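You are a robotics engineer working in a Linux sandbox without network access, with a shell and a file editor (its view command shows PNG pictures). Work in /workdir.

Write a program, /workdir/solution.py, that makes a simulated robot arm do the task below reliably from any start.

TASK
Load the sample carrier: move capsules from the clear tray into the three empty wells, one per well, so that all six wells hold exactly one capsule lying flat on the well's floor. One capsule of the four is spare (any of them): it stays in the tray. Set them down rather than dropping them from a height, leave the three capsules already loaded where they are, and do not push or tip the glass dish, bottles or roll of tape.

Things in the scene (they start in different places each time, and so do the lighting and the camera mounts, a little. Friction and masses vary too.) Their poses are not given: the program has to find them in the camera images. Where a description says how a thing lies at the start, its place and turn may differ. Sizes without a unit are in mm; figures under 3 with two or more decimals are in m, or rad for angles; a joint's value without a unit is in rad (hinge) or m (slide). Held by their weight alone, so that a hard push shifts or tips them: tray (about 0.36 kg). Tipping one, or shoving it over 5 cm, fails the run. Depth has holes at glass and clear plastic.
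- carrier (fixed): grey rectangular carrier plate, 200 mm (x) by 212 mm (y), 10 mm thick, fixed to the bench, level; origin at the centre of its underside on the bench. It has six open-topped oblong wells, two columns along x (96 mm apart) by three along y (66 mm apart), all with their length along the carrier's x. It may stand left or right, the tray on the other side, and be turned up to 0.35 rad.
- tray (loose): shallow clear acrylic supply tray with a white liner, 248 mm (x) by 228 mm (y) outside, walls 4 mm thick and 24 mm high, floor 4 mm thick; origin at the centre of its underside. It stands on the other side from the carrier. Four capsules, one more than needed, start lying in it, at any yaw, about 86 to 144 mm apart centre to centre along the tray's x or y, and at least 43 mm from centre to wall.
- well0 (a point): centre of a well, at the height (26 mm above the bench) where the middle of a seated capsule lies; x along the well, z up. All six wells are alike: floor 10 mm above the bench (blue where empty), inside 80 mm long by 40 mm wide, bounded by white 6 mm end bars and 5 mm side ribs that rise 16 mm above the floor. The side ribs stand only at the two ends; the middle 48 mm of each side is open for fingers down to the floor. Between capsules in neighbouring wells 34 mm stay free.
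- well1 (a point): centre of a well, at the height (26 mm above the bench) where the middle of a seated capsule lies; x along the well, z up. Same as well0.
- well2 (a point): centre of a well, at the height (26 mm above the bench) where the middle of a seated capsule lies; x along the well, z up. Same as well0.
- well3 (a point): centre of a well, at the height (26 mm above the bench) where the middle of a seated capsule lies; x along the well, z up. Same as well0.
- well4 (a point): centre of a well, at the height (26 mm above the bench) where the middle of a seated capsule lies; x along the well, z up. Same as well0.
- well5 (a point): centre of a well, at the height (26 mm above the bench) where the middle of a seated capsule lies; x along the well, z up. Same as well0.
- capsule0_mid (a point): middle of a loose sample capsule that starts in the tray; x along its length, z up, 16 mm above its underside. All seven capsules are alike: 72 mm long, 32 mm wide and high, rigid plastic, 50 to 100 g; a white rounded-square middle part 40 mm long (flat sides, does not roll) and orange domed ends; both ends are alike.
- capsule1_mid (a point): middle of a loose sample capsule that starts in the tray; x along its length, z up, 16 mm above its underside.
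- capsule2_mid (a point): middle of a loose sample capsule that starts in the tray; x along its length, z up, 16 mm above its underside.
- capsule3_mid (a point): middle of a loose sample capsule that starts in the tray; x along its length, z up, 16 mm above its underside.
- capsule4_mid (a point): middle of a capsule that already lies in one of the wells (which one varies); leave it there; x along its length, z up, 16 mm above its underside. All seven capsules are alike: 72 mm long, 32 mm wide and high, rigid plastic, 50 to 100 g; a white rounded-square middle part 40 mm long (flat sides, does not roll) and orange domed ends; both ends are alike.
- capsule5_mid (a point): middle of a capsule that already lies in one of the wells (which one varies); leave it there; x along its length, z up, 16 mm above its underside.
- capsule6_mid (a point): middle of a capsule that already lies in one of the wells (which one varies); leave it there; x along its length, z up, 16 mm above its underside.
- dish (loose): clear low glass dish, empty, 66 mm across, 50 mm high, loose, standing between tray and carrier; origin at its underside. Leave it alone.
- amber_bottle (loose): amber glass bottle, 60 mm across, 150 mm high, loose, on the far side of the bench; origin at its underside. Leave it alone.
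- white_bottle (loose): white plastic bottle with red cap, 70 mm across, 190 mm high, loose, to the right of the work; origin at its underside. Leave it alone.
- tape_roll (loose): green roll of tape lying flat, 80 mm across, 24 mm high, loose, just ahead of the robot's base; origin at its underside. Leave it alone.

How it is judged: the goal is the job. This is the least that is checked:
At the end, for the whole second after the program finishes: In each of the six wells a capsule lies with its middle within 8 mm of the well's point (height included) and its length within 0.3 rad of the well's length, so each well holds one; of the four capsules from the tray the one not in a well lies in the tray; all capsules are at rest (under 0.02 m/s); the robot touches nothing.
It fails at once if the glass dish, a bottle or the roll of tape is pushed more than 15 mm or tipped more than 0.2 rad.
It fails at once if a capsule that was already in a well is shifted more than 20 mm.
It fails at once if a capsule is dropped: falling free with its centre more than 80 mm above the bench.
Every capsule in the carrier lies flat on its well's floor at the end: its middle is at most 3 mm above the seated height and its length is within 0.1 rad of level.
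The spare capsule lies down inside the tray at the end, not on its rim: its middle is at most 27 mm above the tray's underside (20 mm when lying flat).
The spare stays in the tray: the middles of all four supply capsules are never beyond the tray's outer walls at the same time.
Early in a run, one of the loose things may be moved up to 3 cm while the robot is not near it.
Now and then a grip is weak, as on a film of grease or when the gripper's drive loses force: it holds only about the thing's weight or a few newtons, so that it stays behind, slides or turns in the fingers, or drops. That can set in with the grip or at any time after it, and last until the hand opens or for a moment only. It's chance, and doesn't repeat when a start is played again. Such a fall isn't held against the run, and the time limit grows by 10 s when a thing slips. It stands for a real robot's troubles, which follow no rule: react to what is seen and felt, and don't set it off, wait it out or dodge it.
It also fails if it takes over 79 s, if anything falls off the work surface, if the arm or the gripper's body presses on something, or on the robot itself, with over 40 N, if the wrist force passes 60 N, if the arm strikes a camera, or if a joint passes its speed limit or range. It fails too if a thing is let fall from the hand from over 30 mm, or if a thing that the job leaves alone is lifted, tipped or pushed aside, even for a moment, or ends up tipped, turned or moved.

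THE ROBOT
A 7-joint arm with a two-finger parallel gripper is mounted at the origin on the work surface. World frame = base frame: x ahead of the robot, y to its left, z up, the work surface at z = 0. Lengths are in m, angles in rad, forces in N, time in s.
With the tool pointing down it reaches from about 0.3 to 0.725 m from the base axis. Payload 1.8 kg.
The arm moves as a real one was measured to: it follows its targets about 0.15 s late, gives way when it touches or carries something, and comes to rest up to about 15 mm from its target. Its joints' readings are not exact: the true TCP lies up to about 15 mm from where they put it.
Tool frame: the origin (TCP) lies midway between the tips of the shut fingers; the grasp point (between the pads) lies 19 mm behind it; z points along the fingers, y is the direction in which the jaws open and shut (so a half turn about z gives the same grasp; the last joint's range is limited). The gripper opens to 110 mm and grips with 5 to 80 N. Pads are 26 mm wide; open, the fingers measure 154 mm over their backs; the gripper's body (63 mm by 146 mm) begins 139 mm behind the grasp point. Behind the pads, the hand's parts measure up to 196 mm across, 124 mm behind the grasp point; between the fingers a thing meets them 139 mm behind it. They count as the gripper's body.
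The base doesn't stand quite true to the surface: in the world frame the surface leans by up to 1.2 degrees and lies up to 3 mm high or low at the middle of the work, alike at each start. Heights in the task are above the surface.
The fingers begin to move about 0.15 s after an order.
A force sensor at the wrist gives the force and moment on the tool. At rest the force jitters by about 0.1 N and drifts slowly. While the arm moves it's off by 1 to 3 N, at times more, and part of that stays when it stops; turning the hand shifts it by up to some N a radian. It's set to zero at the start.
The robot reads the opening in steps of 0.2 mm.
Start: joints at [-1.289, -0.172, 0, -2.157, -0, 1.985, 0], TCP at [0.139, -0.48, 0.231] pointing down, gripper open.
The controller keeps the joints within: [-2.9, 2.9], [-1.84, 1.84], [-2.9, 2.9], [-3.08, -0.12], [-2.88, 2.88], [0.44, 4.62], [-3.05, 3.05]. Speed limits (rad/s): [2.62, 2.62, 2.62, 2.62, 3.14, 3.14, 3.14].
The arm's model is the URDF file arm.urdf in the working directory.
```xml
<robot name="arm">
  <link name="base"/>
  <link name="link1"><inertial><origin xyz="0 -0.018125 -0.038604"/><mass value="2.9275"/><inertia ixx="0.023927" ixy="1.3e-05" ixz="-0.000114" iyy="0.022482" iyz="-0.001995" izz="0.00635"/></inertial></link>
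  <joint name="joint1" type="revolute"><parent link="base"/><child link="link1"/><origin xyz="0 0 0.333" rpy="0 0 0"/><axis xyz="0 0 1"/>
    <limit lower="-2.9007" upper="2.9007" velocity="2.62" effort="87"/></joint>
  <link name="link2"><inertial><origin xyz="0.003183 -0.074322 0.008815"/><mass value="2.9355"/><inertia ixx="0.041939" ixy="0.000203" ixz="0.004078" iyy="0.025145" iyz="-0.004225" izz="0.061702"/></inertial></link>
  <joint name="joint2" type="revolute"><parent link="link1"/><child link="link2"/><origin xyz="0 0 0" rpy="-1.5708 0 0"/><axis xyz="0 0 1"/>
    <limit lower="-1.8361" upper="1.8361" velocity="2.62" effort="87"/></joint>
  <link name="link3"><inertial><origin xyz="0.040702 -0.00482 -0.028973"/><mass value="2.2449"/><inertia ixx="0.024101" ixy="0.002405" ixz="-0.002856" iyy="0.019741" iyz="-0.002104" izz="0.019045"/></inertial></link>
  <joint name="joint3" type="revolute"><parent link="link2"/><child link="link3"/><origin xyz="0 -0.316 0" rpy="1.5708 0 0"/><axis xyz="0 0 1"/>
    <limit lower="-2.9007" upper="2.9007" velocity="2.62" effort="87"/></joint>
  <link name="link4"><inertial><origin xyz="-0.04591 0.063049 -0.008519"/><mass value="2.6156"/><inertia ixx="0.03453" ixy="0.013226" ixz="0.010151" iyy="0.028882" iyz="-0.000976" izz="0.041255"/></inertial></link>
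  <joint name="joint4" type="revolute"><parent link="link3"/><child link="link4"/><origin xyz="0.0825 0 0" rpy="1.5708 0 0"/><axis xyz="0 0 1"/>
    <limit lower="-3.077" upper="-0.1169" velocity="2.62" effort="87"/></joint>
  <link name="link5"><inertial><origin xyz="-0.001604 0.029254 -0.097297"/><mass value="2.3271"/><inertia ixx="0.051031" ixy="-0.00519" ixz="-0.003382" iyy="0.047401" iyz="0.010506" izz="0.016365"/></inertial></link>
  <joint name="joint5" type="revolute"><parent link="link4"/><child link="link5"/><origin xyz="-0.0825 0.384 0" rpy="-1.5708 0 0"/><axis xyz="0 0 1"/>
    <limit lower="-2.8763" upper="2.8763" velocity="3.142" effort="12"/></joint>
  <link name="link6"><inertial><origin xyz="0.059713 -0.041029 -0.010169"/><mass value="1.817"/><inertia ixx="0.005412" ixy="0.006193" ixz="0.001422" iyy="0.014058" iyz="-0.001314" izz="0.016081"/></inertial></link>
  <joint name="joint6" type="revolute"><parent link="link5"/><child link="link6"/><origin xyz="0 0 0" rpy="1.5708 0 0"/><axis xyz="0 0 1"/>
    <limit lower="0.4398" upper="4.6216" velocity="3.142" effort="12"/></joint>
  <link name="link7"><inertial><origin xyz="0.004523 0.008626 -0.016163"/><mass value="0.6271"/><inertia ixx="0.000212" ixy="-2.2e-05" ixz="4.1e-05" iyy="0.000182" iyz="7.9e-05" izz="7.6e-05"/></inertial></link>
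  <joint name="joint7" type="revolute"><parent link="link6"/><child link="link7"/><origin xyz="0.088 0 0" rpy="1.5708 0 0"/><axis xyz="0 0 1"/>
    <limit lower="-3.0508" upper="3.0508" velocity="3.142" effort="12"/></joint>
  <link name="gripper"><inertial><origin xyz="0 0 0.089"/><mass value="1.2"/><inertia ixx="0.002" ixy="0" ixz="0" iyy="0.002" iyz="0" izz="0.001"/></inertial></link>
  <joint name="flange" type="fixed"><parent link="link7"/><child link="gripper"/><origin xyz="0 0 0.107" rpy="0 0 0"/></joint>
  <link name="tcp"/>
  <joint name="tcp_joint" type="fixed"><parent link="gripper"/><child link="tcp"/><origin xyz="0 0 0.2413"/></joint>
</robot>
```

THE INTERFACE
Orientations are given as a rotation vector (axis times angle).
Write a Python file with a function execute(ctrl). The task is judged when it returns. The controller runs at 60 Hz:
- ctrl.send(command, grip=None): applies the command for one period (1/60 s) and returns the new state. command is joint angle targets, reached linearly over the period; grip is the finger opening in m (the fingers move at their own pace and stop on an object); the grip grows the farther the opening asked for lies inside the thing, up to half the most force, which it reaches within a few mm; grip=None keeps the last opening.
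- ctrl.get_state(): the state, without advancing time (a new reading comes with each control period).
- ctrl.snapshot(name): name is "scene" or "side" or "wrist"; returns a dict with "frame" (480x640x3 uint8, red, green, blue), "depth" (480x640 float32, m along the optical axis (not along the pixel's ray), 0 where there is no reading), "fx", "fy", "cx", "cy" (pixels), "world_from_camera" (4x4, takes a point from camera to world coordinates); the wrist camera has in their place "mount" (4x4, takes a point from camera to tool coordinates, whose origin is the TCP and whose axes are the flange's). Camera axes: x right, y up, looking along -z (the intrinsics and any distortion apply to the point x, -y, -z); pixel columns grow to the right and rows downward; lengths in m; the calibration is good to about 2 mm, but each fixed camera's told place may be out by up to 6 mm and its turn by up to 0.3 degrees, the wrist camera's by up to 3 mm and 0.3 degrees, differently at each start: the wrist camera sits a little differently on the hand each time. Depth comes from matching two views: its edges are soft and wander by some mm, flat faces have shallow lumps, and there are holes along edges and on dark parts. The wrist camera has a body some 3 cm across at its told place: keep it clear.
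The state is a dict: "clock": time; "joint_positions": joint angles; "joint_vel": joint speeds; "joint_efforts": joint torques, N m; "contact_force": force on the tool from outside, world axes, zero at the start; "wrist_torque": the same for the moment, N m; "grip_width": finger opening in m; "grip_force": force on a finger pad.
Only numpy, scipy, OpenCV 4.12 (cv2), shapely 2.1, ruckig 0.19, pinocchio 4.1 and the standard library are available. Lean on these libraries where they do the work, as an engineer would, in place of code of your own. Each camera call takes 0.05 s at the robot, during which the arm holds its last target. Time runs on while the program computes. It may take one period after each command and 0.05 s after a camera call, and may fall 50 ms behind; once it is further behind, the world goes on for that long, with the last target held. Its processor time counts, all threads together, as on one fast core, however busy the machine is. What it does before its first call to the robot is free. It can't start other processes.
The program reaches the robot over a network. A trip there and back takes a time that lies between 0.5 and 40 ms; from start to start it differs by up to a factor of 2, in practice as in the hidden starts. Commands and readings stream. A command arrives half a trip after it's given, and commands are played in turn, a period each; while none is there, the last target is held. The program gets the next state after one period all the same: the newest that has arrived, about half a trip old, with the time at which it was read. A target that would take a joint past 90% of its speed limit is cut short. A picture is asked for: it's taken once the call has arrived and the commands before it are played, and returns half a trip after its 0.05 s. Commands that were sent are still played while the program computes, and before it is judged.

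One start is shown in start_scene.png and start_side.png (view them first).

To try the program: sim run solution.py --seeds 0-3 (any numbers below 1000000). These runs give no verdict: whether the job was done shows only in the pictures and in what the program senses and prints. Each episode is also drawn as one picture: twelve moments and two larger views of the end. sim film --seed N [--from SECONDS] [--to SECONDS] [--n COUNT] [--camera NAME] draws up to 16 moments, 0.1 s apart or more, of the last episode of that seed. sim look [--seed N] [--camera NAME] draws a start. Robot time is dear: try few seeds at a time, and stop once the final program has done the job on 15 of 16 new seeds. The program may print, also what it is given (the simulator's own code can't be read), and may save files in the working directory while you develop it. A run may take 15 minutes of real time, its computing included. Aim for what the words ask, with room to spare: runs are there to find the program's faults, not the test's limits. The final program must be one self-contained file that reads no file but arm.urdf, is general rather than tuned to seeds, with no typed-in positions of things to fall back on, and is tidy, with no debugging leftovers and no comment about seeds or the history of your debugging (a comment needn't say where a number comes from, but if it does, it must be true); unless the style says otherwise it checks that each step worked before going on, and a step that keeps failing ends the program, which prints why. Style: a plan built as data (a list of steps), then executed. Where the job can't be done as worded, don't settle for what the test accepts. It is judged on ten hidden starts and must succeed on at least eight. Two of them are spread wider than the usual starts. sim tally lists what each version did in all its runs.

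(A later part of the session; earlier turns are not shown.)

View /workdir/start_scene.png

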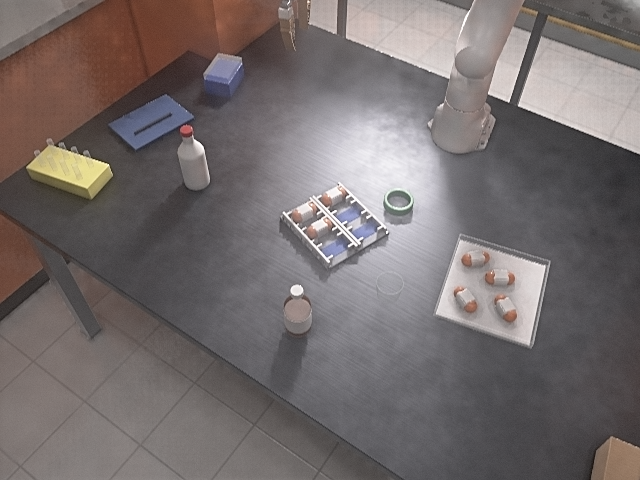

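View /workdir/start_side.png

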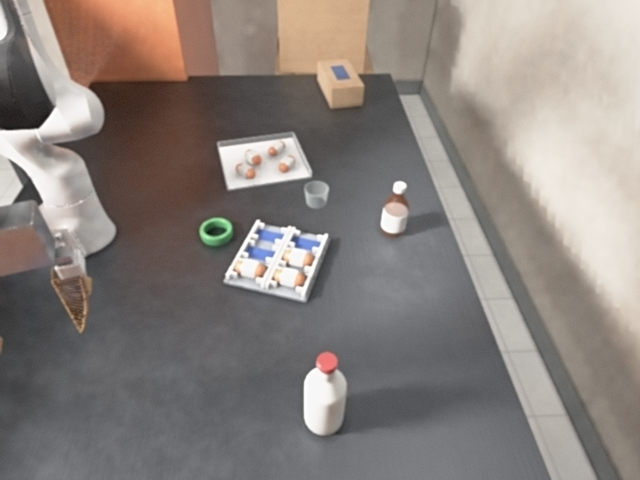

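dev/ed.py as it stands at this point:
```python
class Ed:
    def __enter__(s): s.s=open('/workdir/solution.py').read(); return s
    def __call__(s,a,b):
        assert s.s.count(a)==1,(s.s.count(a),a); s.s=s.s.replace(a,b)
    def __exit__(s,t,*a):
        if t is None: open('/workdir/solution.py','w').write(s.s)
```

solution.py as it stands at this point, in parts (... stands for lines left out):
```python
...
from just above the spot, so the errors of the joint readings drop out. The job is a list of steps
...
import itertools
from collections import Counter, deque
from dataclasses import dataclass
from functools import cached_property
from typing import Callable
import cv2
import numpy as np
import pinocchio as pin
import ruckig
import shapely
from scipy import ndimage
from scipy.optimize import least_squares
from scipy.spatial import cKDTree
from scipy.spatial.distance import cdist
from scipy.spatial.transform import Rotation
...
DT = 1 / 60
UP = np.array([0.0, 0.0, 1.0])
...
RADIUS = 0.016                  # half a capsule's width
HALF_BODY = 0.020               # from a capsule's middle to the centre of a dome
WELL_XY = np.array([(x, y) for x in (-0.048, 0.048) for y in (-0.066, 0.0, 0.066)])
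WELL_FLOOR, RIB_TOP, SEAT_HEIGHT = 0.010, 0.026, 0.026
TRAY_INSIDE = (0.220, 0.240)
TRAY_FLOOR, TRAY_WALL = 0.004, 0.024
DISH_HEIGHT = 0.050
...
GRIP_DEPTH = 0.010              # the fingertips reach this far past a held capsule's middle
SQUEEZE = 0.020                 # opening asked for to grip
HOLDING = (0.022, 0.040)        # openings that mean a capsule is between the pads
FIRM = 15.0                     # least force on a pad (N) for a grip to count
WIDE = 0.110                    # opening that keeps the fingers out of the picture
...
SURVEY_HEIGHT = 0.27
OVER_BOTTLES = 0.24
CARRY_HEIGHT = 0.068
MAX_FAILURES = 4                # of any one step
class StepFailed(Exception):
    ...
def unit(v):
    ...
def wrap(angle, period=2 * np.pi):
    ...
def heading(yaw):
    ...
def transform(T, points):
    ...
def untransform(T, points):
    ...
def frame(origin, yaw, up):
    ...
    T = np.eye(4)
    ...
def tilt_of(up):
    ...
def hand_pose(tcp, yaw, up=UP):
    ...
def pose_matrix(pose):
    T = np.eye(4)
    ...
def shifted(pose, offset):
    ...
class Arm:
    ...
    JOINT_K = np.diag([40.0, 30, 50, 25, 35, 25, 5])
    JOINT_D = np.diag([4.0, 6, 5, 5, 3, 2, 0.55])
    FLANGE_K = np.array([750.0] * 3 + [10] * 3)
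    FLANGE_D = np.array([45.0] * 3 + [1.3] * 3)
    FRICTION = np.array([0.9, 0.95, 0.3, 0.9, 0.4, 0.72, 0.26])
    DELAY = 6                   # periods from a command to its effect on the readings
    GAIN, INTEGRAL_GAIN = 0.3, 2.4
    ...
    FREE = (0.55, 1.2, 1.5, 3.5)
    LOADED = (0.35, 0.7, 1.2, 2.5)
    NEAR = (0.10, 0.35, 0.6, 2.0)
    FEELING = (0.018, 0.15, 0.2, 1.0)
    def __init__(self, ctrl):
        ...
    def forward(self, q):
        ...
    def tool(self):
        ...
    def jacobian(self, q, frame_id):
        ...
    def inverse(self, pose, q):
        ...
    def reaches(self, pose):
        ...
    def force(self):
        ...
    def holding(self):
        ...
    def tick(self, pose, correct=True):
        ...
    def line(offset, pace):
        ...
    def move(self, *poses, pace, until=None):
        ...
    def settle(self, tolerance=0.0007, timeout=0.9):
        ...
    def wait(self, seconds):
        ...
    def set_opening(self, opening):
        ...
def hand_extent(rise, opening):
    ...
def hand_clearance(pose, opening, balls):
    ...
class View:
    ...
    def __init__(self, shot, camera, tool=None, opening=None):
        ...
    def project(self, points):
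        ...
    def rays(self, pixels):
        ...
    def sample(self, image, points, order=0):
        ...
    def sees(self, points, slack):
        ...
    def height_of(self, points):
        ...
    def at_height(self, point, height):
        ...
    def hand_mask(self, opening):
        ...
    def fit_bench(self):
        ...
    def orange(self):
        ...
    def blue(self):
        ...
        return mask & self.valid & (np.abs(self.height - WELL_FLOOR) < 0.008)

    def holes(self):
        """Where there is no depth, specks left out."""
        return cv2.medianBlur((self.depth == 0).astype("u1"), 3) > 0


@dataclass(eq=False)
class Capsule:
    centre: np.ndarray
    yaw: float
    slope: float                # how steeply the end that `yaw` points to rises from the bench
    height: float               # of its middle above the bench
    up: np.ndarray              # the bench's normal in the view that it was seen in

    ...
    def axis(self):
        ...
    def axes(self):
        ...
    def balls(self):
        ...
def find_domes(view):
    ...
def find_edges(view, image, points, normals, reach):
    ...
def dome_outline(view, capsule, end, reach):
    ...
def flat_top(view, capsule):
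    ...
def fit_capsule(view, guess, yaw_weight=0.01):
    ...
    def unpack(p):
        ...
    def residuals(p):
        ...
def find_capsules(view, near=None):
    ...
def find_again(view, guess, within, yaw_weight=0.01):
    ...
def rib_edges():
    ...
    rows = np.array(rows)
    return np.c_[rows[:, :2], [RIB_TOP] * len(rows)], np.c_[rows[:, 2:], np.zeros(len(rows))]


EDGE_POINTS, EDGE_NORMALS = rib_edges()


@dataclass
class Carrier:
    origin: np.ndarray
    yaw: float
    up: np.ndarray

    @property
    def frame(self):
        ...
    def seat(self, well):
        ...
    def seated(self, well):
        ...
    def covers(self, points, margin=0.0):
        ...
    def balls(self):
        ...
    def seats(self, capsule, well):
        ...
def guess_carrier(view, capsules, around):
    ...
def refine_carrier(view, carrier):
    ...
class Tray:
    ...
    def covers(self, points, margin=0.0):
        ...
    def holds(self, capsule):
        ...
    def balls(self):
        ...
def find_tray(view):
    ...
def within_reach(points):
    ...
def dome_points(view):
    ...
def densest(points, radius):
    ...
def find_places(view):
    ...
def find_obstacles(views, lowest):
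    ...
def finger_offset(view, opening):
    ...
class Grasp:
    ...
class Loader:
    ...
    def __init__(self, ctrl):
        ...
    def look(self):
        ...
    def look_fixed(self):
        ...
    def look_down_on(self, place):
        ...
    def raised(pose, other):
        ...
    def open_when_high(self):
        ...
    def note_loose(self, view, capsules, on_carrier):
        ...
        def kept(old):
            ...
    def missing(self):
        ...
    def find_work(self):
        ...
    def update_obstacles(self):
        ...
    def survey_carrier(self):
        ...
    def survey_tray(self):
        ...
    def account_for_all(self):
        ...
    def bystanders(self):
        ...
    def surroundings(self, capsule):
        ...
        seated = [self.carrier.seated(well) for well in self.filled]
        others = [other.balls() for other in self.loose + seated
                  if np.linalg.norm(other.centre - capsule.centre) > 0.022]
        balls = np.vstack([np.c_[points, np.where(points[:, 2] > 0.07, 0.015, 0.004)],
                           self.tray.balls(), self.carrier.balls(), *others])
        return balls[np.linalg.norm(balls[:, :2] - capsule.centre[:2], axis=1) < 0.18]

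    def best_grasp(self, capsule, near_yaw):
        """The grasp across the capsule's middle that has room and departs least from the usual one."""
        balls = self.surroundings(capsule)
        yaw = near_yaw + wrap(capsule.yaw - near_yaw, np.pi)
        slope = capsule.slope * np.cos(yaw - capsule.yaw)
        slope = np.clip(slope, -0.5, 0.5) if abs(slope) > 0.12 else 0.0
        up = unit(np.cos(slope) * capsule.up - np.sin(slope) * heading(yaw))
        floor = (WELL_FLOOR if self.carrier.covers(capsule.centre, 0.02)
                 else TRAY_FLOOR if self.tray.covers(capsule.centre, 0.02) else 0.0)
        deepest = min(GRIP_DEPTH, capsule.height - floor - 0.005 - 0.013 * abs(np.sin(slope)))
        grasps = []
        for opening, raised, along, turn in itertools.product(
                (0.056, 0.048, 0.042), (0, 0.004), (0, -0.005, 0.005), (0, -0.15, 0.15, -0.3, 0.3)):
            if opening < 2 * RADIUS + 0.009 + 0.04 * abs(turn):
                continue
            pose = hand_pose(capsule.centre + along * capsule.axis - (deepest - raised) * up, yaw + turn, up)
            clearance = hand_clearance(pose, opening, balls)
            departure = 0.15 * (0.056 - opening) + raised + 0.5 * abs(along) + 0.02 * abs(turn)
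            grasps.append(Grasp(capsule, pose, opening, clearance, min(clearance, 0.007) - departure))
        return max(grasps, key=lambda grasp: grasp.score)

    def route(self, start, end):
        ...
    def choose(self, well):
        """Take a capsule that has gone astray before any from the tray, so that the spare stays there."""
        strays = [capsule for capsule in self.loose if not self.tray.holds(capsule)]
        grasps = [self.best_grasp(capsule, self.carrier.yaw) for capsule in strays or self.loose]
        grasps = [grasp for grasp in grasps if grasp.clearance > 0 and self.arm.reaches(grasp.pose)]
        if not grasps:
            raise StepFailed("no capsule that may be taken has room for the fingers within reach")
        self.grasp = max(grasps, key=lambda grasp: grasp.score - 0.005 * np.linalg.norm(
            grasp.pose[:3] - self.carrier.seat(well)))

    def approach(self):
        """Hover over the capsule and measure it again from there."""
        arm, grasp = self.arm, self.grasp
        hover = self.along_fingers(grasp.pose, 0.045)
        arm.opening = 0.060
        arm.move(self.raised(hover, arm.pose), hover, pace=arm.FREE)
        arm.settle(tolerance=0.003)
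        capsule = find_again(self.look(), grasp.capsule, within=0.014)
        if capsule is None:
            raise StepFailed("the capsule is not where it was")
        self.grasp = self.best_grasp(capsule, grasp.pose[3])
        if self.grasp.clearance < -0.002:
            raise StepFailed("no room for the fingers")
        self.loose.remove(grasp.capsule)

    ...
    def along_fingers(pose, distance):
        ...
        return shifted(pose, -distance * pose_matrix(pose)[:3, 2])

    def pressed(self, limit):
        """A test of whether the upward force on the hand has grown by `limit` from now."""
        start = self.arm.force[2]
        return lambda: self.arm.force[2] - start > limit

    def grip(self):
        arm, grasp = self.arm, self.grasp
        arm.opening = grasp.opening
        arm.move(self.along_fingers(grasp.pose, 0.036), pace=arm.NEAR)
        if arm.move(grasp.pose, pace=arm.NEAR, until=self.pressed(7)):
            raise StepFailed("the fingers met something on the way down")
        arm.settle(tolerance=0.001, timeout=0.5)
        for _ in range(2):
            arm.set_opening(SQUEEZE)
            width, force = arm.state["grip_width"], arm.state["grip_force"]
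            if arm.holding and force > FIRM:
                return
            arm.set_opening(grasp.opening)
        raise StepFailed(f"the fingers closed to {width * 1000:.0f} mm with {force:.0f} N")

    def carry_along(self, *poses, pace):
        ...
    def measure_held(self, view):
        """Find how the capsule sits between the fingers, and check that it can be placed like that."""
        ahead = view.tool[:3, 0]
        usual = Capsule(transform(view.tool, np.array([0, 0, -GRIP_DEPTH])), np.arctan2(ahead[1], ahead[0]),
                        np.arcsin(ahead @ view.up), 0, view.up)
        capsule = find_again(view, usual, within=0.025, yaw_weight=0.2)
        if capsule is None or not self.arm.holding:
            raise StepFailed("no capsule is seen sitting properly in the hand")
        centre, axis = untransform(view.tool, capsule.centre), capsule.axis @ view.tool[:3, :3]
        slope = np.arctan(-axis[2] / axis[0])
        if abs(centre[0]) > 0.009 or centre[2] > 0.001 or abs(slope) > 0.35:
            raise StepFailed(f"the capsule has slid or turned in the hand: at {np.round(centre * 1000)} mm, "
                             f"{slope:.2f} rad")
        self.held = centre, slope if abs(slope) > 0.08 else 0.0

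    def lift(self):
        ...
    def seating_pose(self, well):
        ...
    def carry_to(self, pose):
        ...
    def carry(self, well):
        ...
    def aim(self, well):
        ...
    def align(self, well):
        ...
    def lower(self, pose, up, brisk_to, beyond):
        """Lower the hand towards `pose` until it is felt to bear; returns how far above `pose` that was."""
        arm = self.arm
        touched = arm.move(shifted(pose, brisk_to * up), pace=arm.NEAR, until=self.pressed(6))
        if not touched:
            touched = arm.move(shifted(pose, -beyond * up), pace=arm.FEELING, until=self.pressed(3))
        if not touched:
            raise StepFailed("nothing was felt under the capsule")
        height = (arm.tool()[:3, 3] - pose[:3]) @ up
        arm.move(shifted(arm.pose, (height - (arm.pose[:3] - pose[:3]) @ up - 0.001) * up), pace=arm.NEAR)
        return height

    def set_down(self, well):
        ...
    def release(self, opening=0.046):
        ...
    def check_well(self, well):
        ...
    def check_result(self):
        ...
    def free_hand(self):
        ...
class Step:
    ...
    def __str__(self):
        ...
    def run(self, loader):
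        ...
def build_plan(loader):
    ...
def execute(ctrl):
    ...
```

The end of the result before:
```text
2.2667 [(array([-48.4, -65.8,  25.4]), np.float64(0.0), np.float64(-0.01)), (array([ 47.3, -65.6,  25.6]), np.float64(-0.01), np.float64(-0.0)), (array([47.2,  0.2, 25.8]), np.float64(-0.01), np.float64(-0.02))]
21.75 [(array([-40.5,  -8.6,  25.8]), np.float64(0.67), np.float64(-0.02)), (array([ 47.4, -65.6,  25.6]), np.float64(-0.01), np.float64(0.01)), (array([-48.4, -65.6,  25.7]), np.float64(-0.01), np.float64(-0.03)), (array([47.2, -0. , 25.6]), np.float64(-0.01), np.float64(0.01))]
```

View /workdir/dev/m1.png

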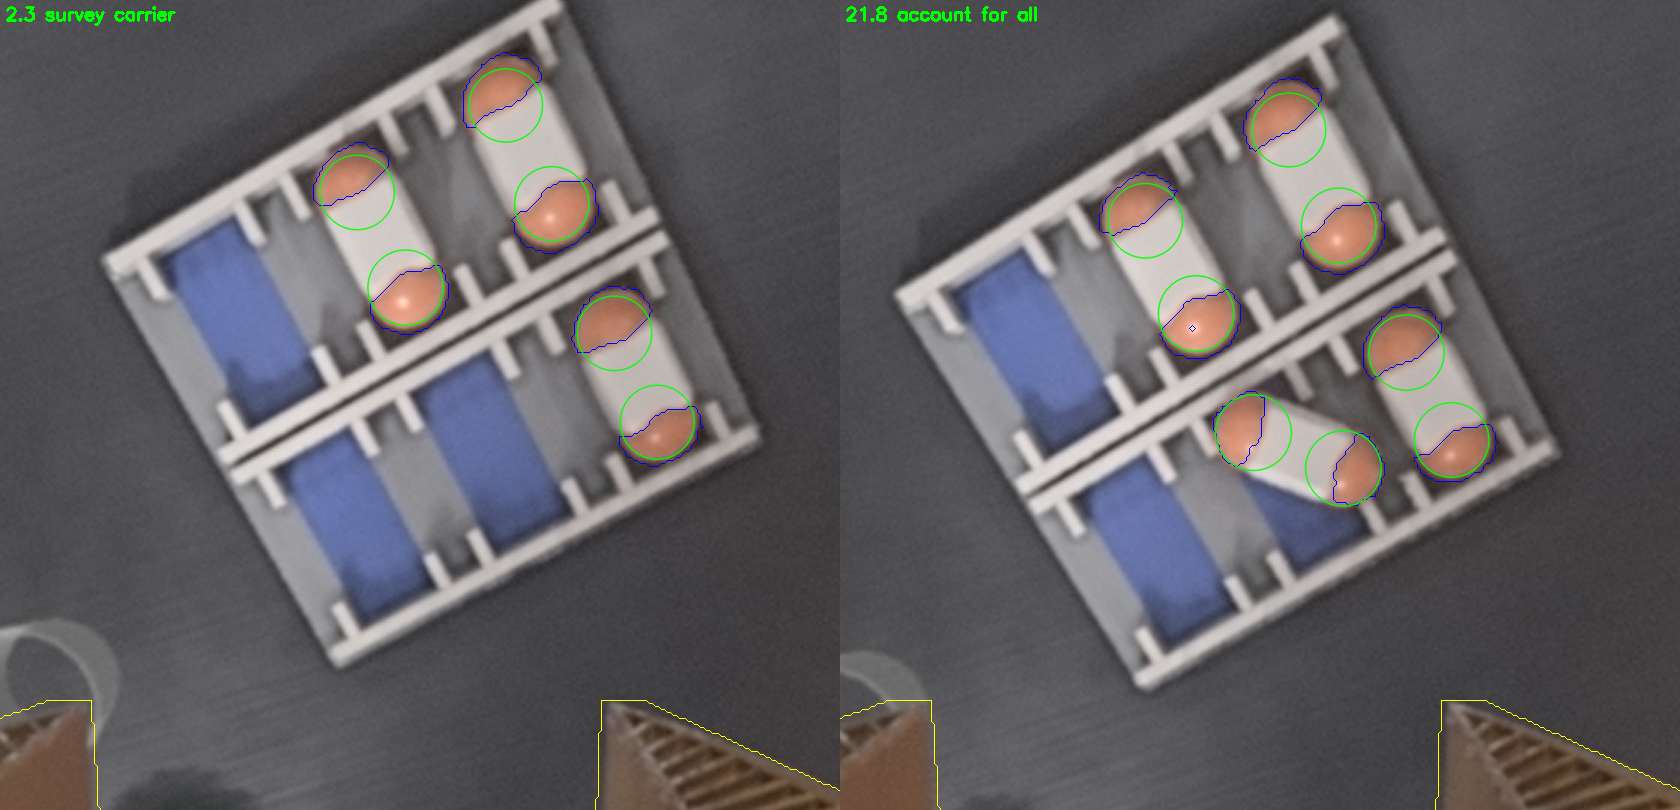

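```bash
cd /workdir; PYTHONPATH=dev python3 - <<'E'
from ed import Ed
with Ed() as rep:
    s=rep.s
    a=s.index('        grasps = []\n        for opening, raised'); b=s.index('    def route')
    rep.s=s[:a]+'''        best = None
        for departure, opening, higher, along, turn in GRASP_VARIANTS:
            if best is not None and best.score >= AMPLE_ROOM - departure:
                break
            pose = hand_pose(capsule.centre + along * capsule.axis - (deepest - higher) * up, yaw + turn, up)
            clearance = hand_clearance(pose, opening, balls)
            score = min(clearance, AMPLE_ROOM) - departure - 0.05 * (clearance < 0.001)
            if best is None or score > best.score:
                best = Grasp(capsule, pose, opening, clearance, score)
        return best

'''+s[b:]
    rep('''@dataclass
class Grasp:''','''# Ways to take a capsule, the most usual first: how unusual, opening, how much higher, shift along it, turn.
GRASP_VARIANTS = sorted(
    (0.15 * (0.056 - opening) + 0.7 * higher + 0.5 * abs(along) + 0.02 * abs(turn), opening, higher, along, turn)
    for opening, higher, along, turn in itertools.product(
        (0.056, 0.048, 0.042), (0, 0.004, 0.008, 0.0125), (0, -0.005, 0.005), (0, -0.15, 0.15, -0.3, 0.3))
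    if opening > 2 * RADIUS + 0.009 + 0.04 * abs(turn))
AMPLE_ROOM = 0.007


@dataclass
class Grasp:''')
    rep('''        if arm.move(grasp.pose, pace=arm.NEAR, until=self.pressed(7)):
            raise StepFailed("the fingers met something on the way down")
''','''        if arm.move(grasp.pose, pace=arm.NEAR, until=self.pressed(7)):
            if self.ease_off(grasp.pose, -pose_matrix(grasp.pose)[:3, 2], 0.001) > 0.004:
                raise StepFailed("the fingers met something on the way down")
''')
    rep('''        height = (arm.tool()[:3, 3] - pose[:3]) @ up
        arm.move(shifted(arm.pose, (height - (arm.pose[:3] - pose[:3]) @ up - 0.001) * up), pace=arm.NEAR)
        return height
''','''        return self.ease_off(pose, up, -0.001)
''')
    rep('''    def grip(self):''','''    def ease_off(self, pose, up, gap):
        """Stop pressing: aim `gap` above where the hand was stopped. Returns how far above `pose` that was."""
        arm = self.arm
        stopped = arm.tool()[:3, 3]
        arm.move(shifted(arm.pose, ((stopped - arm.pose[:3]) @ up + gap) * up), pace=arm.NEAR)
        return (stopped - pose[:3]) @ up

    def grip(self):''')
    rep("centre[2] > 0.001","centre[2] > 0.008")
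E
mk(){ (cat solution.py; echo "STAGES=$2"; cat dev/stage.py dev/wrap.py) > dev/$1.py; }
mk sb "['across','ok','rim']"; sim run dev/sb.py --seeds 9 2>&1 | cut -c1-200
```

```text
seed 9: ran (79.05 s, 1.68 s of it while the program computed)
  peaks (forces smoothed over 0.04 s; joint_speed as a share of its limit): {'wrist_N': 14.35, 'joint_speed': 0.59}
  printed:
      4.1 approach             F[1.1 1.6 2.8] [559.3 159.6  31.9] h19.7 sl-0.03 yaw-0.83 op0.056 cl16.9 sc7.0
      8.6 lift                 F[0.9 0.6 2.3] held[ -1.5   0.4 -10.1] 0.00 f40.0
     17.5 s  carry (well 1) failed: STAGED across
     21.9 approach             F[1.7 1.2 2.4] [ 551.2 -225.3   33.4] h25.7 sl0.00 yaw0.86 op0.056 cl-1.0 sc-59.7
     26.3 lift                 F[3.5 0.9 3.7] held[0.4 0.1 2.4] 0.00 f40.0
     30.6 set down (well 1)    F[ 3.4  1.1 13.5]  off[-0.1 -1.1 -0.6]
     33.3 check well (well 1)  F[1.  0.3 1.5] [ 0.1 -1.5 -0.3]0.01
     36.0 approach             F[3.  1.3 2.7] [656.1 200.1  34.6] h19.7 sl0.01 yaw0.12 op0.056 cl10.9 sc7.0
     40.0 lift                 F[0.5 0.7 2.6] held[ -2.4   0.4 -10.2] 0.00 f40.0
     47.1 s  carry (well 2) failed: STAGED rim
     49.3 approach             F[4.2 0.8 2.4] [524.5 133.8  38.2] h29.9 sl0.48 yaw0.27 op0.056 cl6.1 sc3.6
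     53.1 lift                 F[0.7 0.6 3.1] held[-5.3  0.2 -8.8] 0.00 f40.0
     57.7 set down (well 2)    F[ 3.1  0.4 10.8]  off[ 0.  -0.3 -0. ]
     60.3 check well (well 2)  F[0.7 0.4 1.5] [-0.1 -0.6 -0.2]0.01
     63.1 approach             F[1.3 1.7 2.7] [519.7 259.1  32.8] h19.9 sl-0.03 yaw0.97 op0.042 cl7.2 sc4.9
     67.1 lift                 F[0.7 0.8 3.1] held[ -1.2  -0.  -10.3] 0.00 f40.0
     71.8 set down (well 5)    F[ 4.1  1.  15.5]  off[ 0.4 -0.  -0.6]
     74.5 check well (well 5)  F[1.1 0.4 1.5] [ 0.3 -0.5 -0.3]0.03
     74.9 check result         F[2.4 1.7 3.2] {0, 1, 2, 3, 4, 5} loose 1[-0.1 -0.3 -0.7]-0.03
     77.0 s  done: all six wells are loaded and the spare is in the tray.
    data/r240245_26498.pkl
seed 9 drawn, picture: /workdir/pics/film_15_9.png
1 run
```

```bash
cd /workdir; PYTHONPATH=dev python3 - <<'E'
from ed import Ed
with Ed() as rep:
    rep('''    def best_grasp(self, capsule, near_yaw):''','''    def best_grasp(self, capsule, near_yaw, balls):''')
    rep('''        balls = self.surroundings(capsule)
        yaw = near''','''        yaw = near''')
    rep('''        grasps = [self.best_grasp(capsule, self.carrier.yaw) for capsule in strays or self.loose]
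''','''        grasps = [self.best_grasp(capsule, self.carrier.yaw, self.surroundings(capsule))
                  for capsule in strays or self.loose]
''')
    rep('''        self.grasp = self.best_grasp(capsule, grasp.pose[3])
''','''        # The two views differ by the error of the joint readings, which shifts the surroundings alike.
        balls = self.surroundings(grasp.capsule) + np.r_[capsule.centre - grasp.capsule.centre, 0]
        self.grasp = self.best_grasp(capsule, grasp.pose[3], balls)
''')
E
sed -n '250,$p' solution.py; awk 'length>120' solution.py
```

```text
        self.wait(0.25)
        widths = deque(maxlen=6)
        for _ in range(60):
            self.wait(DT)
            widths.append(self.state["grip_width"])
            if len(widths) == widths.maxlen and np.ptp(widths) < 0.0005:
                return


def hand_extent(rise, opening):
    """Half sizes of the hand along the tool's x and y, at `rise` behind the fingertips."""
    return (np.interp(rise, [0.085, 0.095], [0.013, 0.032]),
            opening / 2 + np.interp(rise, [0, 0.085, 0.095], [0.006, 0.034, 0.050]))


def hand_clearance(pose, opening, balls):
    """Least distance from the space that the hand takes up to balls given as rows (x, y, z, radius)."""
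    x, y, z = untransform(pose_matrix(pose), balls[:, :3]).T
    half_x, half_y = hand_extent(balls[:, 3] - z, opening)
    gaps = np.stack([np.abs(x) - half_x, np.abs(y) - half_y, z])
    distance = np.linalg.norm(np.maximum(gaps, 0), axis=0) + np.minimum(gaps.max(axis=0), 0)
    return np.min(distance - balls[:, 3])


# ----------------------------------------------------------------------------------------- seeing

class View:
    """One picture, with each pixel's point in the world and its height above the bench."""

    def __init__(self, shot, camera, tool=None, opening=None):
        self.camera, self.tool, self.eye = camera, tool, camera[:3, 3]
        self.focal = np.array([shot["fx"], -shot["fy"]])
        self.centre = np.array([shot["cx"], shot["cy"]])
        self.rgb, self.depth = np.ascontiguousarray(shot["frame"]), shot["depth"]
        self.hsv = cv2.cvtColor(self.rgb, cv2.COLOR_RGB2HSV)
        self.redness = self.rgb[..., 0].astype("f4") - self.rgb[..., 2]
        rows, columns = self.depth.shape
        local = np.dstack([self.depth * ((np.arange(columns) - shot["cx"]) / shot["fx"]).astype("f4"),
                           self.depth * ((shot["cy"] - np.arange(rows)) / shot["fy"]).astype("f4")[:, None],
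                           -self.depth])
        self.points = cv2.transform(local, camera[:3])
        self.hand = np.zeros(self.depth.shape, bool) if tool is None else self.hand_mask(opening)
        self.valid = (self.depth > 0) & ~self.hand
        self.up, self.level = self.fit_bench()
        self.height = self.points @ self.up.astype("f4") - self.level

    def project(self, points):
        local = untransform(self.camera, points)
        return local[..., :2] / -local[..., 2:] * self.focal + self.centre

    def rays(self, pixels):
        rays = np.c_[(pixels - self.centre) / self.focal, -np.ones(len(pixels))] @ self.camera[:3, :3].T
        return rays / np.linalg.norm(rays, axis=1, keepdims=True)

    def sample(self, image, points, order=0):
        """The image's values where the points fall; zero outside the picture."""
        pixels = self.project(points)
        return ndimage.map_coordinates(image, [pixels[..., 1], pixels[..., 0]], order=order)

    def sees(self, points, slack):
        """Which points are in the picture with nothing more than `slack` in front of them."""
        depth = -untransform(self.camera, points)[..., 2]
        return self.sample(self.valid, points) & (self.sample(self.depth, points) > depth - slack)

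    def height_of(self, points):
        return points @ self.up - self.level

    def at_height(self, point, height):
        """The point moved square to the bench until it is `height` above it."""
        return point + (height - self.height_of(point)) * self.up

    def hand_mask(self, opening):
        mask = cv2.dilate(((self.depth > 0) & (self.depth < 0.15)).astype("u1"), np.ones((5, 5)))
        for side in (-1, 1):
            corners = [(x, side * y, -rise) for rise in (-0.002, 0.085) for x in (-0.0145, 0.0145)
                       for y in (opening / 2 - 0.001, hand_extent(rise, opening)[1] + 0.002)]
            pixels = np.round(self.project(transform(self.tool, np.array(corners)))).astype("i4")
            cv2.fillConvexPoly(mask, cv2.convexHull(pixels), 1)
        return mask > 0

    def fit_bench(self):
        """Normal and offset of the lowest large plane."""
        points = self.points[::9, ::9][self.valid[::9, ::9]].astype(float)
        points = points[(np.abs(points[:, 2]) < 0.05) & (np.linalg.norm(points, axis=1) < 0.95)]
        if len(points) < 200:
            raise StepFailed("the bench is not in view")
        A, z = np.c_[points[:, :2], np.ones(len(points))], points[:, 2]
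        picks = np.random.default_rng(0).integers(len(points), size=(150, 3))
        planes = (np.linalg.pinv(A[picks]) @ z[picks, None])[..., 0]
        above = z - planes @ A.T
        band = 0.0015 if self.tool is not None else 0.003
        plane = planes[np.argmax((np.abs(above) < band).sum(1) - 4 * (above < -2 * band).sum(1))]
        for _ in range(3):
            on = np.abs(z - A @ plane) < band
            plane = np.linalg.lstsq(A[on], z[on], rcond=None)[0]
        up = unit(np.r_[-plane[:2], 1])
        return up, plane[2] * up[2]

    def orange(self):
        mask = cv2.inRange(self.hsv, (2, 62, 60), (20, 255, 255)) > 0
        return mask & ~self.hand

    def blue(self):
        mask = cv2.inRange(self.hsv, (104, 65, 35), (128, 255, 255)) > 0
        return mask & self.valid & (np.abs(self.height - WELL_FLOOR) < 0.008)

    def holes(self):
        """Where there is no depth, specks left out."""
        return cv2.medianBlur((self.depth == 0).astype("u1"), 3) > 0


@dataclass(eq=False)
class Capsule:
    centre: np.ndarray
    yaw: float
    slope: float                # how steeply the end that `yaw` points to rises from the bench
    height: float               # of its middle above the bench
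    up: np.ndarray              # the bench's normal in the view that it was seen in

    @cached_property
    def axis(self):
        level = unit(heading(self.yaw) - self.up * (heading(self.yaw) @ self.up))
        return np.cos(self.slope) * level + np.sin(self.slope) * self.up

    @cached_property
    def axes(self):
        """Rows: along it, across it, and out of its top."""
        across = unit(np.cross(self.up, self.axis))
        return np.array([self.axis, across, np.cross(self.axis, across)])

    def balls(self):
        return np.c_[self.centre + np.outer(np.linspace(-HALF_BODY, HALF_BODY, 5), self.axis), [RADIUS] * 5]


def find_domes(view):
    """Rough centres of the orange domes."""
    mask = view.orange() & (view.height > 0.008) & (view.height < 0.13)
    mask = cv2.morphologyEx(mask.astype("u1"), cv2.MORPH_OPEN, np.ones((3, 3)))
    smooth = view.valid & (cv2.morphologyEx(cv2.medianBlur(view.depth, 3), cv2.MORPH_GRADIENT, np.ones((3, 3))) < 0.008)
    labels = ndimage.label(mask)[0]
    domes = []
    for label, box in enumerate(ndimage.find_objects(labels), start=1):
        inside = (labels[box] == label) & smooth[box]
        points = view.points[box][inside]
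        area = np.sum((view.depth[box][inside] / view.focal[0]) ** 2) / (np.pi * RADIUS ** 2)
        if len(points) < 12 or not 0.05 < area < 2.5:
            continue
        middles = [np.median(points, axis=0)]
        if np.linalg.eigvalsh(np.cov(points.T))[-1] > (0.7 * RADIUS) ** 2:      # two domes that run together
            middles = cv2.kmeans(points, 2, None, (cv2.TERM_CRITERIA_MAX_ITER, 10, 0), 2, cv2.KMEANS_PP_CENTERS)[2]
        domes += [middle + 0.6 * RADIUS * unit(middle - view.eye) for middle in middles]
    return domes


def find_edges(view, image, points, normals, reach):
    """Where the image falls most steeply along each normal: offsets, and the levels inside and outside."""
    offsets = np.arange(-reach - 0.002, reach + 0.0021, 0.00025)
    profile = view.sample(image, points[:, None] + offsets[:, None] * normals[:, None], order=1)
    peak = 8 + ndimage.gaussian_filter1d(profile, 2, axis=1, order=1)[:, 8:-8].argmin(axis=1)
    rows = np.arange(len(points))
    return offsets[peak], profile[rows, peak - 8], profile[rows, peak + 8]


def dome_outline(view, capsule, end, reach):
    """Rays through the outline of one dome, looked for within `reach` of where `capsule` puts it."""
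    centre = capsule.centre + end * HALF_BODY * capsule.axis
    sight = unit(centre - view.eye)
    side = unit(np.cross(sight, capsule.axis))
    angles = np.linspace(0, 2 * np.pi, 56, endpoint=False)
    normals = np.outer(np.cos(angles), side) + np.outer(np.sin(angles), np.cross(sight, side))
    in_front = centre + RADIUS * normals[:, None] - np.linspace(0, 0.03, 11)[:, None] * sight
    hidden = np.all(np.abs((in_front - capsule.centre) @ capsule.axes.T)
                    < [HALF_BODY + 0.002, RADIUS + 0.001, RADIUS + 0.001], axis=2).any(axis=1)
    normals = normals[~hidden & (end * normals @ capsule.axis > 0)]
    offsets, inside, outside = find_edges(view, view.redness, centre + RADIUS * normals, normals, reach)
    points = centre + (RADIUS + offsets[:, None]) * normals
    found = (inside > 18) & (outside < 0.6 * inside) & view.sample(~view.hand, points + 0.0015 * normals)
    return view.rays(view.project(points[found]))


def flat_top(view, capsule):
    """Measured points on the flat top of a capsule."""
    patch = np.array(list(itertools.product(np.linspace(-0.014, 0.014, 12), np.linspace(-0.006, 0.006, 4), [RADIUS])))
    spots = capsule.centre + patch @ capsule.axes
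    columns, rows = np.round(view.project(spots[view.sample(view.valid, spots)])).astype(int).T
    return view.points[rows, columns]


def fit_capsule(view, guess, yaw_weight=0.01):
    """Fit a capsule to the outlines of its domes and the depth of its top; (support, capsule) or None."""
    def unpack(p):
        return Capsule(p[:3], p[3], p[4], view.height_of(p[:3]), view.up)

    def residuals(p):
        capsule = unpack(p)
        centres = capsule.centre + np.outer(ends * HALF_BODY, capsule.axis) - view.eye
        return np.r_[np.linalg.norm(centres - rays * np.sum(rays * centres, axis=1, keepdims=True), axis=1) - p[5],
                     (top - capsule.centre) @ capsule.axes[2] - RADIUS,
                     2 * (p[5] - RADIUS), yaw_weight * (p[3] - guess.yaw)]

    p = np.r_[guess.centre, guess.yaw, guess.slope, RADIUS]
    for reach, scale in ((0.009, 0.002), (0.004, 0.001), (0.002, 0.0005)):
        outlines = [dome_outline(view, unpack(p), end, reach) for end in (-1, 1)]
        rays, ends = np.vstack(outlines), np.repeat([-1, 1], list(map(len, outlines)))
        top = flat_top(view, unpack(p))
        if len(rays) < 12 or len(top) < 15 or np.median(view.height_of(top)) < 2 * RADIUS - 0.003:
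            return None
        result = least_squares(residuals, p, loss="soft_l1", f_scale=scale, x_scale=[1, 1, 1, 40, 40, 1],
                               ftol=0.01, max_nfev=10)
        p = result.x
    support = np.sum(np.abs(result.fun[:len(rays)]) < 0.001)
    if support < 14 or np.median(np.abs(result.fun[len(rays):-2])) > 0.0025 or abs(p[5] - RADIUS) > 0.002:
        return None
    return support, unpack(p)


def find_capsules(view, near=None):
    """The capsules in a wrist view, or only those around the point `near`."""
    domes = [dome for dome in find_domes(view) if near is None or np.linalg.norm(dome - near) < 0.055]
    orange = view.orange()
    fits = []
    for a, b in itertools.combinations(domes, 2):
        middle, span = (a + b) / 2, b - a
        if not 0.034 < np.linalg.norm(span) < 0.066:
            continue
        guess = Capsule(middle, np.arctan2(span[1], span[0]), np.arcsin(unit(span) @ view.up), 0, view.up)
        back = middle + np.outer(np.linspace(-0.007, 0.007, 7), guess.axis) + RADIUS * guess.axes[2]
        if view.sample(orange, back).mean() < 0.5 and (fit := fit_capsule(view, guess)):
            fits.append(fit)
    capsules = []
    for _, capsule in sorted(fits, key=lambda fit: -fit[0]):
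        if all(cdist(capsule.balls(), other.balls()).min() > 1.4 * RADIUS for other in capsules):
            capsules.append(capsule)
    return capsules


def find_again(view, guess, within, yaw_weight=0.01):
    """The capsule that lies within a distance of where `guess` is, or None."""
    fit = fit_capsule(view, guess, yaw_weight)
    if fit and np.linalg.norm(fit[1].centre - guess.centre) < within:
        return fit[1]
    return next((capsule for capsule in find_capsules(view, near=guess.centre)
                 if np.linalg.norm(capsule.centre - guess.centre) < within), None)


def rib_edges():
    """Points along the top edges of the carrier's bars and ribs, and their outward normals."""
    rows = []
    for (x, y), end, side in itertools.product(WELL_XY, (-1, 1), (-1, 1)):
        rows += [(x + end * (0.043 + side * 0.003), y + along, end * side, 0)
                 for along in np.linspace(-0.016, 0.016, 6)]
        rows += [(x + end * along, y + side * (0.0225 + face * 0.0025), 0, side * face)
                 for along in np.linspace(0.026, 0.035, 4) for face in (-1, 1)]
    rows = np.array(rows)
    return np.c_[rows[:, :2], [RIB_TOP] * len(rows)], np.c_[rows[:, 2:], np.zeros(len(rows))]


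EDGE_POINTS, EDGE_NORMALS = rib_edges()


@dataclass
class Carrier:
    origin: np.ndarray
    yaw: float
    up: np.ndarray

    @property
    def frame(self):
        return frame(self.origin, self.yaw, self.up)

    def seat(self, well):
        return transform(self.frame, np.r_[WELL_XY[well], SEAT_HEIGHT])

    def seated(self, well):
        """A capsule as it should lie in this well."""
        return Capsule(self.seat(well), self.yaw, 0.0, SEAT_HEIGHT, self.up)

    def covers(self, points, margin=0.0):
        return np.all(np.abs(untransform(self.frame, points)[..., :2]) < np.add([0.100, 0.106], margin), axis=-1)

    def balls(self):
        return np.c_[transform(self.frame, EDGE_POINTS - 0.0025 * (EDGE_NORMALS + UP)), [0.003] * len(EDGE_POINTS)]

    def seats(self, capsule, well):
        """Whether the capsule lies flat on the floor of this well."""
        offset = untransform(self.frame, capsule.centre) - np.r_[WELL_XY[well], SEAT_HEIGHT]
        return (np.linalg.norm(offset[:2]) < 0.0075 and abs(offset[2]) < 0.003
                and abs(capsule.slope) < 0.12 and abs(wrap(capsule.yaw - self.yaw, np.pi)) < 0.28)


def guess_carrier(view, capsules, around):
    """Lay the grid of wells over the blue floors and the capsules."""
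    blue = cv2.morphologyEx(view.blue().astype("u1"), cv2.MORPH_CLOSE, np.ones((3, 3))) > 0
    labels = ndimage.label(blue)[0]
    patches = [view.points[(labels == i) & view.valid]
               for i in np.flatnonzero(np.bincount(labels.ravel()) > 150)[1:]]
    marks = [patch.mean(axis=0) for patch in patches] + [capsule.centre for capsule in capsules]
    marks = np.array([view.at_height(mark, 0) for mark in marks if np.linalg.norm(mark - around) < 0.2])
    if len(marks) < 4:
        raise StepFailed("the carrier's wells are not in view")
    best = (0, None)
    for yaw in np.arange(-0.7, 0.7, 0.02):
        grid = transform(frame(0, yaw, view.up), np.c_[WELL_XY, np.zeros(6)])
        origins = (marks[:, None] - grid).reshape(-1, 3)
        weights = np.exp(-np.sum((origins[:, None] - origins) ** 2, axis=-1) / 0.008 ** 2)
< truncated lines 306-585 >
... the hand must miss when it takes this capsule."""
        points = self.bystanders()
        points = points + (capsule.centre[2] - capsule.height) * UP
        seated = [self.carrier.seated(well) for well in self.filled]
        others = [other.balls() for other in self.loose + seated
                  if np.linalg.norm(other.centre - capsule.centre) > 0.022]
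        balls = np.vstack([np.c_[points, np.where(points[:, 2] > 0.07, 0.015, 0.004)],
                           self.tray.balls(), self.carrier.balls(), *others])
        return balls[np.linalg.norm(balls[:, :2] - capsule.centre[:2], axis=1) < 0.18]

    def best_grasp(self, capsule, near_yaw, balls):
        """The grasp across the capsule's middle that has room and departs least from the usual one."""
        yaw = near_yaw + wrap(capsule.yaw - near_yaw, np.pi)
        slope = capsule.slope * np.cos(yaw - capsule.yaw)
        slope = np.clip(slope, -0.5, 0.5) if abs(slope) > 0.12 else 0.0
        up = unit(np.cos(slope) * capsule.up - np.sin(slope) * heading(yaw))
        floor = (WELL_FLOOR if self.carrier.covers(capsule.centre, 0.02)
                 else TRAY_FLOOR if self.tray.covers(capsule.centre, 0.02) else 0.0)
        deepest = min(GRIP_DEPTH, capsule.height - floor - 0.005 - 0.013 * abs(np.sin(slope)))
        best = None
        for departure, opening, higher, along, turn in GRASP_VARIANTS:
            if best is not None and best.score >= AMPLE_ROOM - departure:
                break
            pose = hand_pose(capsule.centre + along * capsule.axis - (deepest - higher) * up, yaw + turn, up)
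            clearance = hand_clearance(pose, opening, balls)
            score = min(clearance, AMPLE_ROOM) - departure - 0.05 * (clearance < 0.001)
            if best is None or score > best.score:
                best = Grasp(capsule, pose, opening, clearance, score)
        return best

    def route(self, start, end):
        """A corner, if one is needed, that keeps a carried capsule away from the bystanders."""
        points = self.bystanders()
        across = np.cross(UP, unit(end - start))
        corners = [start + share * (end - start) + side * across
                   for share in (0.25, 0.5, 0.75) for side in np.arange(-0.2, 0.201, 0.02)]
        paths = np.array([np.vstack([np.linspace(start, corner, 20), np.linspace(corner, end, 20)])[:, :2]
                          for corner in corners])
        costs = np.linalg.norm(np.diff(paths, axis=1), axis=2).sum(axis=1)
        costs += 50 * np.maximum(np.abs(np.linalg.norm(paths, axis=2) - 0.52) - 0.19, 0).max(axis=1)
        for lowest, room, weight in ((0, 0.04, 3), (0.04, 0.07, 6), (0.07, 0.12, 40)):
            if (tall := points[:, 2] > lowest).any():
                gaps = cKDTree(points[tall, :2]).query(paths, distance_upper_bound=room)[0]
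                intrusion = np.maximum(room - gaps, 0)
                costs += weight * (intrusion.max(axis=1) + intrusion.mean(axis=1))
        return corners[np.argmin(costs)]

    # Picking

    def choose(self, well):
        """Take a capsule that has gone astray before any from the tray, so that the spare stays there."""
        strays = [capsule for capsule in self.loose if not self.tray.holds(capsule)]
        grasps = [self.best_grasp(capsule, self.carrier.yaw, self.surroundings(capsule))
                  for capsule in strays or self.loose]
        grasps = [grasp for grasp in grasps if grasp.clearance > 0 and self.arm.reaches(grasp.pose)]
        if not grasps:
            raise StepFailed("no capsule that may be taken has room for the fingers within reach")
        self.grasp = max(grasps, key=lambda grasp: grasp.score - 0.005 * np.linalg.norm(
            grasp.pose[:3] - self.carrier.seat(well)))

    def approach(self):
        """Hover over the capsule and measure it again from there."""
        arm, grasp = self.arm, self.grasp
        hover = self.along_fingers(grasp.pose, 0.045)
        arm.opening = 0.060
        arm.move(self.raised(hover, arm.pose), hover, pace=arm.FREE)
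        arm.settle(tolerance=0.003)
        capsule = find_again(self.look(), grasp.capsule, within=0.014)
        if capsule is None:
            raise StepFailed("the capsule is not where it was")
        # The two views differ by the error of the joint readings, which shifts the surroundings alike.
        balls = self.surroundings(grasp.capsule) + np.r_[capsule.centre - grasp.capsule.centre, 0]
        self.grasp = self.best_grasp(capsule, grasp.pose[3], balls)
        if self.grasp.clearance < -0.002:
            raise StepFailed("no room for the fingers")
        self.loose.remove(grasp.capsule)

    @staticmethod
    def along_fingers(pose, distance):
        """The pose drawn back by `distance` along the fingers."""
        return shifted(pose, -distance * pose_matrix(pose)[:3, 2])

    def pressed(self, limit):
        """A test of whether the upward force on the hand has grown by `limit` from now."""
        start = self.arm.force[2]
        return lambda: self.arm.force[2] - start > limit

    def ease_off(self, pose, up, gap):
        """Stop pressing: aim `gap` above where the hand was stopped. Returns how far above `pose` that was."""
        arm = self.arm
        stopped = arm.tool()[:3, 3]
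        arm.move(shifted(arm.pose, ((stopped - arm.pose[:3]) @ up + gap) * up), pace=arm.NEAR)
        return (stopped - pose[:3]) @ up

    def grip(self):
        arm, grasp = self.arm, self.grasp
        arm.opening = grasp.opening
        arm.move(self.along_fingers(grasp.pose, 0.036), pace=arm.NEAR)
        if arm.move(grasp.pose, pace=arm.NEAR, until=self.pressed(7)):
            if self.ease_off(grasp.pose, -pose_matrix(grasp.pose)[:3, 2], 0.001) > 0.004:
                raise StepFailed("the fingers met something on the way down")
        arm.settle(tolerance=0.001, timeout=0.5)
        for _ in range(2):
            arm.set_opening(SQUEEZE)
            width, force = arm.state["grip_width"], arm.state["grip_force"]
            if arm.holding and force > FIRM:
                return
            arm.set_opening(grasp.opening)
        raise StepFailed(f"the fingers closed to {width * 1000:.0f} mm with {force:.0f} N")

    def carry_along(self, *poses, pace):
        if self.arm.move(*poses, pace=pace, until=lambda: not self.arm.holding):
            raise StepFailed("the capsule slipped out of the hand")

    def measure_held(self, view):
        """Find how the capsule sits between the fingers, and check that it can be placed like that."""
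        ahead = view.tool[:3, 0]
        usual = Capsule(transform(view.tool, np.array([0, 0, -GRIP_DEPTH])), np.arctan2(ahead[1], ahead[0]),
                        np.arcsin(ahead @ view.up), 0, view.up)
        capsule = find_again(view, usual, within=0.025, yaw_weight=0.2)
        if capsule is None or not self.arm.holding:
            raise StepFailed("no capsule is seen sitting properly in the hand")
        centre, axis = untransform(view.tool, capsule.centre), capsule.axis @ view.tool[:3, :3]
        slope = np.arctan(-axis[2] / axis[0])
        if abs(centre[0]) > 0.009 or centre[2] > 0.008 or abs(slope) > 0.35:
            raise StepFailed(f"the capsule has slid or turned in the hand: at {np.round(centre * 1000)} mm, "
                             f"{slope:.2f} rad")
        self.held = centre, slope if abs(slope) > 0.08 else 0.0

    def lift(self):
        capsule = self.grasp.capsule
        rise = max(CARRY_HEIGHT + GRIP_DEPTH - capsule.height, 0.03)
        self.carry_along(shifted(self.arm.pose, rise * capsule.up), pace=self.arm.LOADED)
        self.arm.settle(tolerance=0.01)
        self.measure_held(self.look())

    # Placing

    def seating_pose(self, well):
        """The pose of the hand that puts the capsule, held as it is, flat into the well."""
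        centre, slope = self.held
        up = unit(np.cos(slope) * self.carrier.up + np.sin(slope) * heading(self.carrier.yaw))
        pose = hand_pose(np.zeros(3), self.carrier.yaw, up)
        return shifted(pose, self.carrier.seat(well) - pose_matrix(pose)[:3, :3] @ centre)

    def carry_to(self, pose):
        middle = (self.arm.pose + pose) / 2
        middle[:3] = self.route(self.arm.pose[:3], pose[:3])
        self.carry_along(middle, pose, pace=self.arm.LOADED)

    def carry(self, well):
        self.goal = self.seating_pose(well)
        self.carry_to(shifted(self.goal, (CARRY_HEIGHT + GRIP_DEPTH - SEAT_HEIGHT) * self.carrier.up))
        self.arm.settle(tolerance=0.005)
        self.aim(well)

    def aim(self, well):
        """Measure well and capsule in one picture; returns how far the hand is to the side of its goal."""
        view = self.look()
        self.measure_held(view)
        self.carrier = refine_carrier(view, self.carrier)
        self.goal = self.seating_pose(well)
        return np.linalg.norm(np.cross(self.goal[:3] - view.tool[:3, 3], view.up))

    def align(self, well):
        """Bring the capsule to just above the ribs, in line with the well."""
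        for _ in range(3):
            self.carry_along(shifted(self.goal, 0.024 * self.carrier.up), pace=self.arm.NEAR)
            self.arm.settle(tolerance=0.001, timeout=0.5)
            if self.aim(well) < 0.002:
                return
        raise StepFailed("the capsule does not come in line with the well")

    def lower(self, pose, up, brisk_to, beyond):
        """Lower the hand towards `pose` until it is felt to bear; returns how far above `pose` that was."""
        arm = self.arm
        touched = arm.move(shifted(pose, brisk_to * up), pace=arm.NEAR, until=self.pressed(6))
        if not touched:
            touched = arm.move(shifted(pose, -beyond * up), pace=arm.FEELING, until=self.pressed(3))
        if not touched:
            raise StepFailed("nothing was felt under the capsule")
        return self.ease_off(pose, up, -0.001)

    def set_down(self, well):
        for _ in range(2):
            height = self.lower(self.goal, self.carrier.up, brisk_to=0.005, beyond=0.014)
            if height < 0.003 or not self.arm.holding:
                return
            self.align(well)
        raise StepFailed(f"the capsule stops {height * 1000:.0f} mm above the well's floor")

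    def release(self, opening=0.046):
        """Open just enough to let go, and draw the fingers straight back."""
        arm = self.arm
        arm.set_opening(opening)
        if arm.state["grip_width"] < opening - 0.004:
            raise StepFailed("the fingers do not open")
        arm.move(self.along_fingers(arm.pose, 0.05), pace=arm.LOADED)

    def check_well(self, well):
        self.arm.settle(tolerance=0.01)
        view = self.look()
        self.carrier = refine_carrier(view, self.carrier)
        capsule = find_again(view, self.carrier.seated(well), within=0.02)
        if capsule is None or not self.carrier.seats(capsule, well):
            raise StepFailed("no capsule lies flat in the well")
        self.filled.add(well)

    def check_result(self):
        self.survey_carrier()
        if len(self.filled) < 6:
            raise StepFailed(f"only {len(self.filled)} wells hold a capsule lying flat")
        if len(self.loose) != 1 or not self.tray.holds(self.loose[0]):
            raise StepFailed("the spare capsule is not lying in the tray")

    # Recovering

    def free_hand(self):
        """Lay a capsule that is still in the hand down on a free spot in the tray, and back away."""
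        arm = self.arm
        arm.wait(0.3)
        if not arm.holding:
            if arm.opening == SQUEEZE:
                arm.set_opening(max(0.046, arm.state["grip_width"] + 0.006))
            if arm.pose[2] < CARRY_HEIGHT:
                arm.move(self.along_fingers(arm.pose, 0.045), pace=arm.LOADED)
            return
        floor = self.tray.inside.buffer(-0.05)
        spots = np.mgrid[-0.08:0.081:0.01, -0.08:0.081:0.01].reshape(2, -1).T
        spots = spots[shapely.contains_xy(floor, *spots.T)]
        spots = transform(self.tray.frame, np.c_[spots, [TRAY_FLOOR + RADIUS - GRIP_DEPTH] * len(spots)])
        balls = np.vstack([capsule.balls()[:, :3] for capsule in self.loose])
        room = np.minimum(cKDTree(balls).query(spots)[0], 0.075)
        up = self.tray.frame[:3, 2]
        pose = hand_pose(spots[np.argmax(room - 0.05 * np.linalg.norm(spots - arm.pose[:3], axis=1))], arm.pose[3], up)
        above = shifted(pose, (CARRY_HEIGHT + 0.01) * up)
        self.carry_along(shifted(arm.pose, max(above[2] - arm.pose[2], 0) * UP), pace=arm.LOADED)
        self.carry_to(above)
        self.lower(pose, up, brisk_to=0.02, beyond=0.016)
        self.release(0.052)


# --------------------------------------------------------------------------------------- the plan

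@dataclass(frozen=True)
class Step:
    action: Callable            # a method of Loader
    well: int | None = None

    def __str__(self):
        return self.action.__name__.replace("_", " ") + ("" if self.well is None else f" (well {self.well})")

    def run(self, loader):
        return self.action(loader) if self.well is None else self.action(loader, self.well)


def build_plan(loader):
    """The steps that remain, given what is known. Until the carrier has been seen they only look."""
    if loader.preloaded is None:
        return [Step(Loader.find_work)] * (loader.carrier_place is None) + [Step(Loader.survey_carrier)]
    plan = []
    for well in sorted(set(range(6)) - loader.filled):
        plan += [Step(Loader.survey_tray), Step(Loader.update_obstacles), Step(Loader.account_for_all),
                 Step(Loader.choose, well), Step(Loader.approach), Step(Loader.grip), Step(Loader.lift),
                 Step(Loader.carry, well), Step(Loader.align, well), Step(Loader.set_down, well),
                 Step(Loader.release), Step(Loader.check_well, well)]
    return plan + [Step(Loader.check_result)]


def execute(ctrl):
    loader = Loader(ctrl)
    failures = Counter()
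    plan = build_plan(loader)
    while plan:
        step = plan.pop(0)
        filled = set(loader.filled)
        try:
            step.run(loader)
        except StepFailed as reason:
            failures[step] += 1
            print(f"{ctrl.get_state()['clock']:5.1f} s  {step} failed: {reason}")
            if failures[step] >= MAX_FAILURES:
                print(f"Giving up: {step} failed {MAX_FAILURES} times.")
                return
            plan = [Step(Loader.free_hand)] + build_plan(loader)
        else:
            if loader.filled != filled and step.action is not Loader.check_result:
                plan = build_plan(loader)
            if step.action is Loader.check_well:
                failures.clear()
    print(f"{ctrl.get_state()['clock']:5.1f} s  done: all six wells are loaded and the spare is in the tray.")
    return points[tree.query_ball_point(points[np.argmax(tree.query_ball_point(points, radius, return_length=True))], radius)]
```

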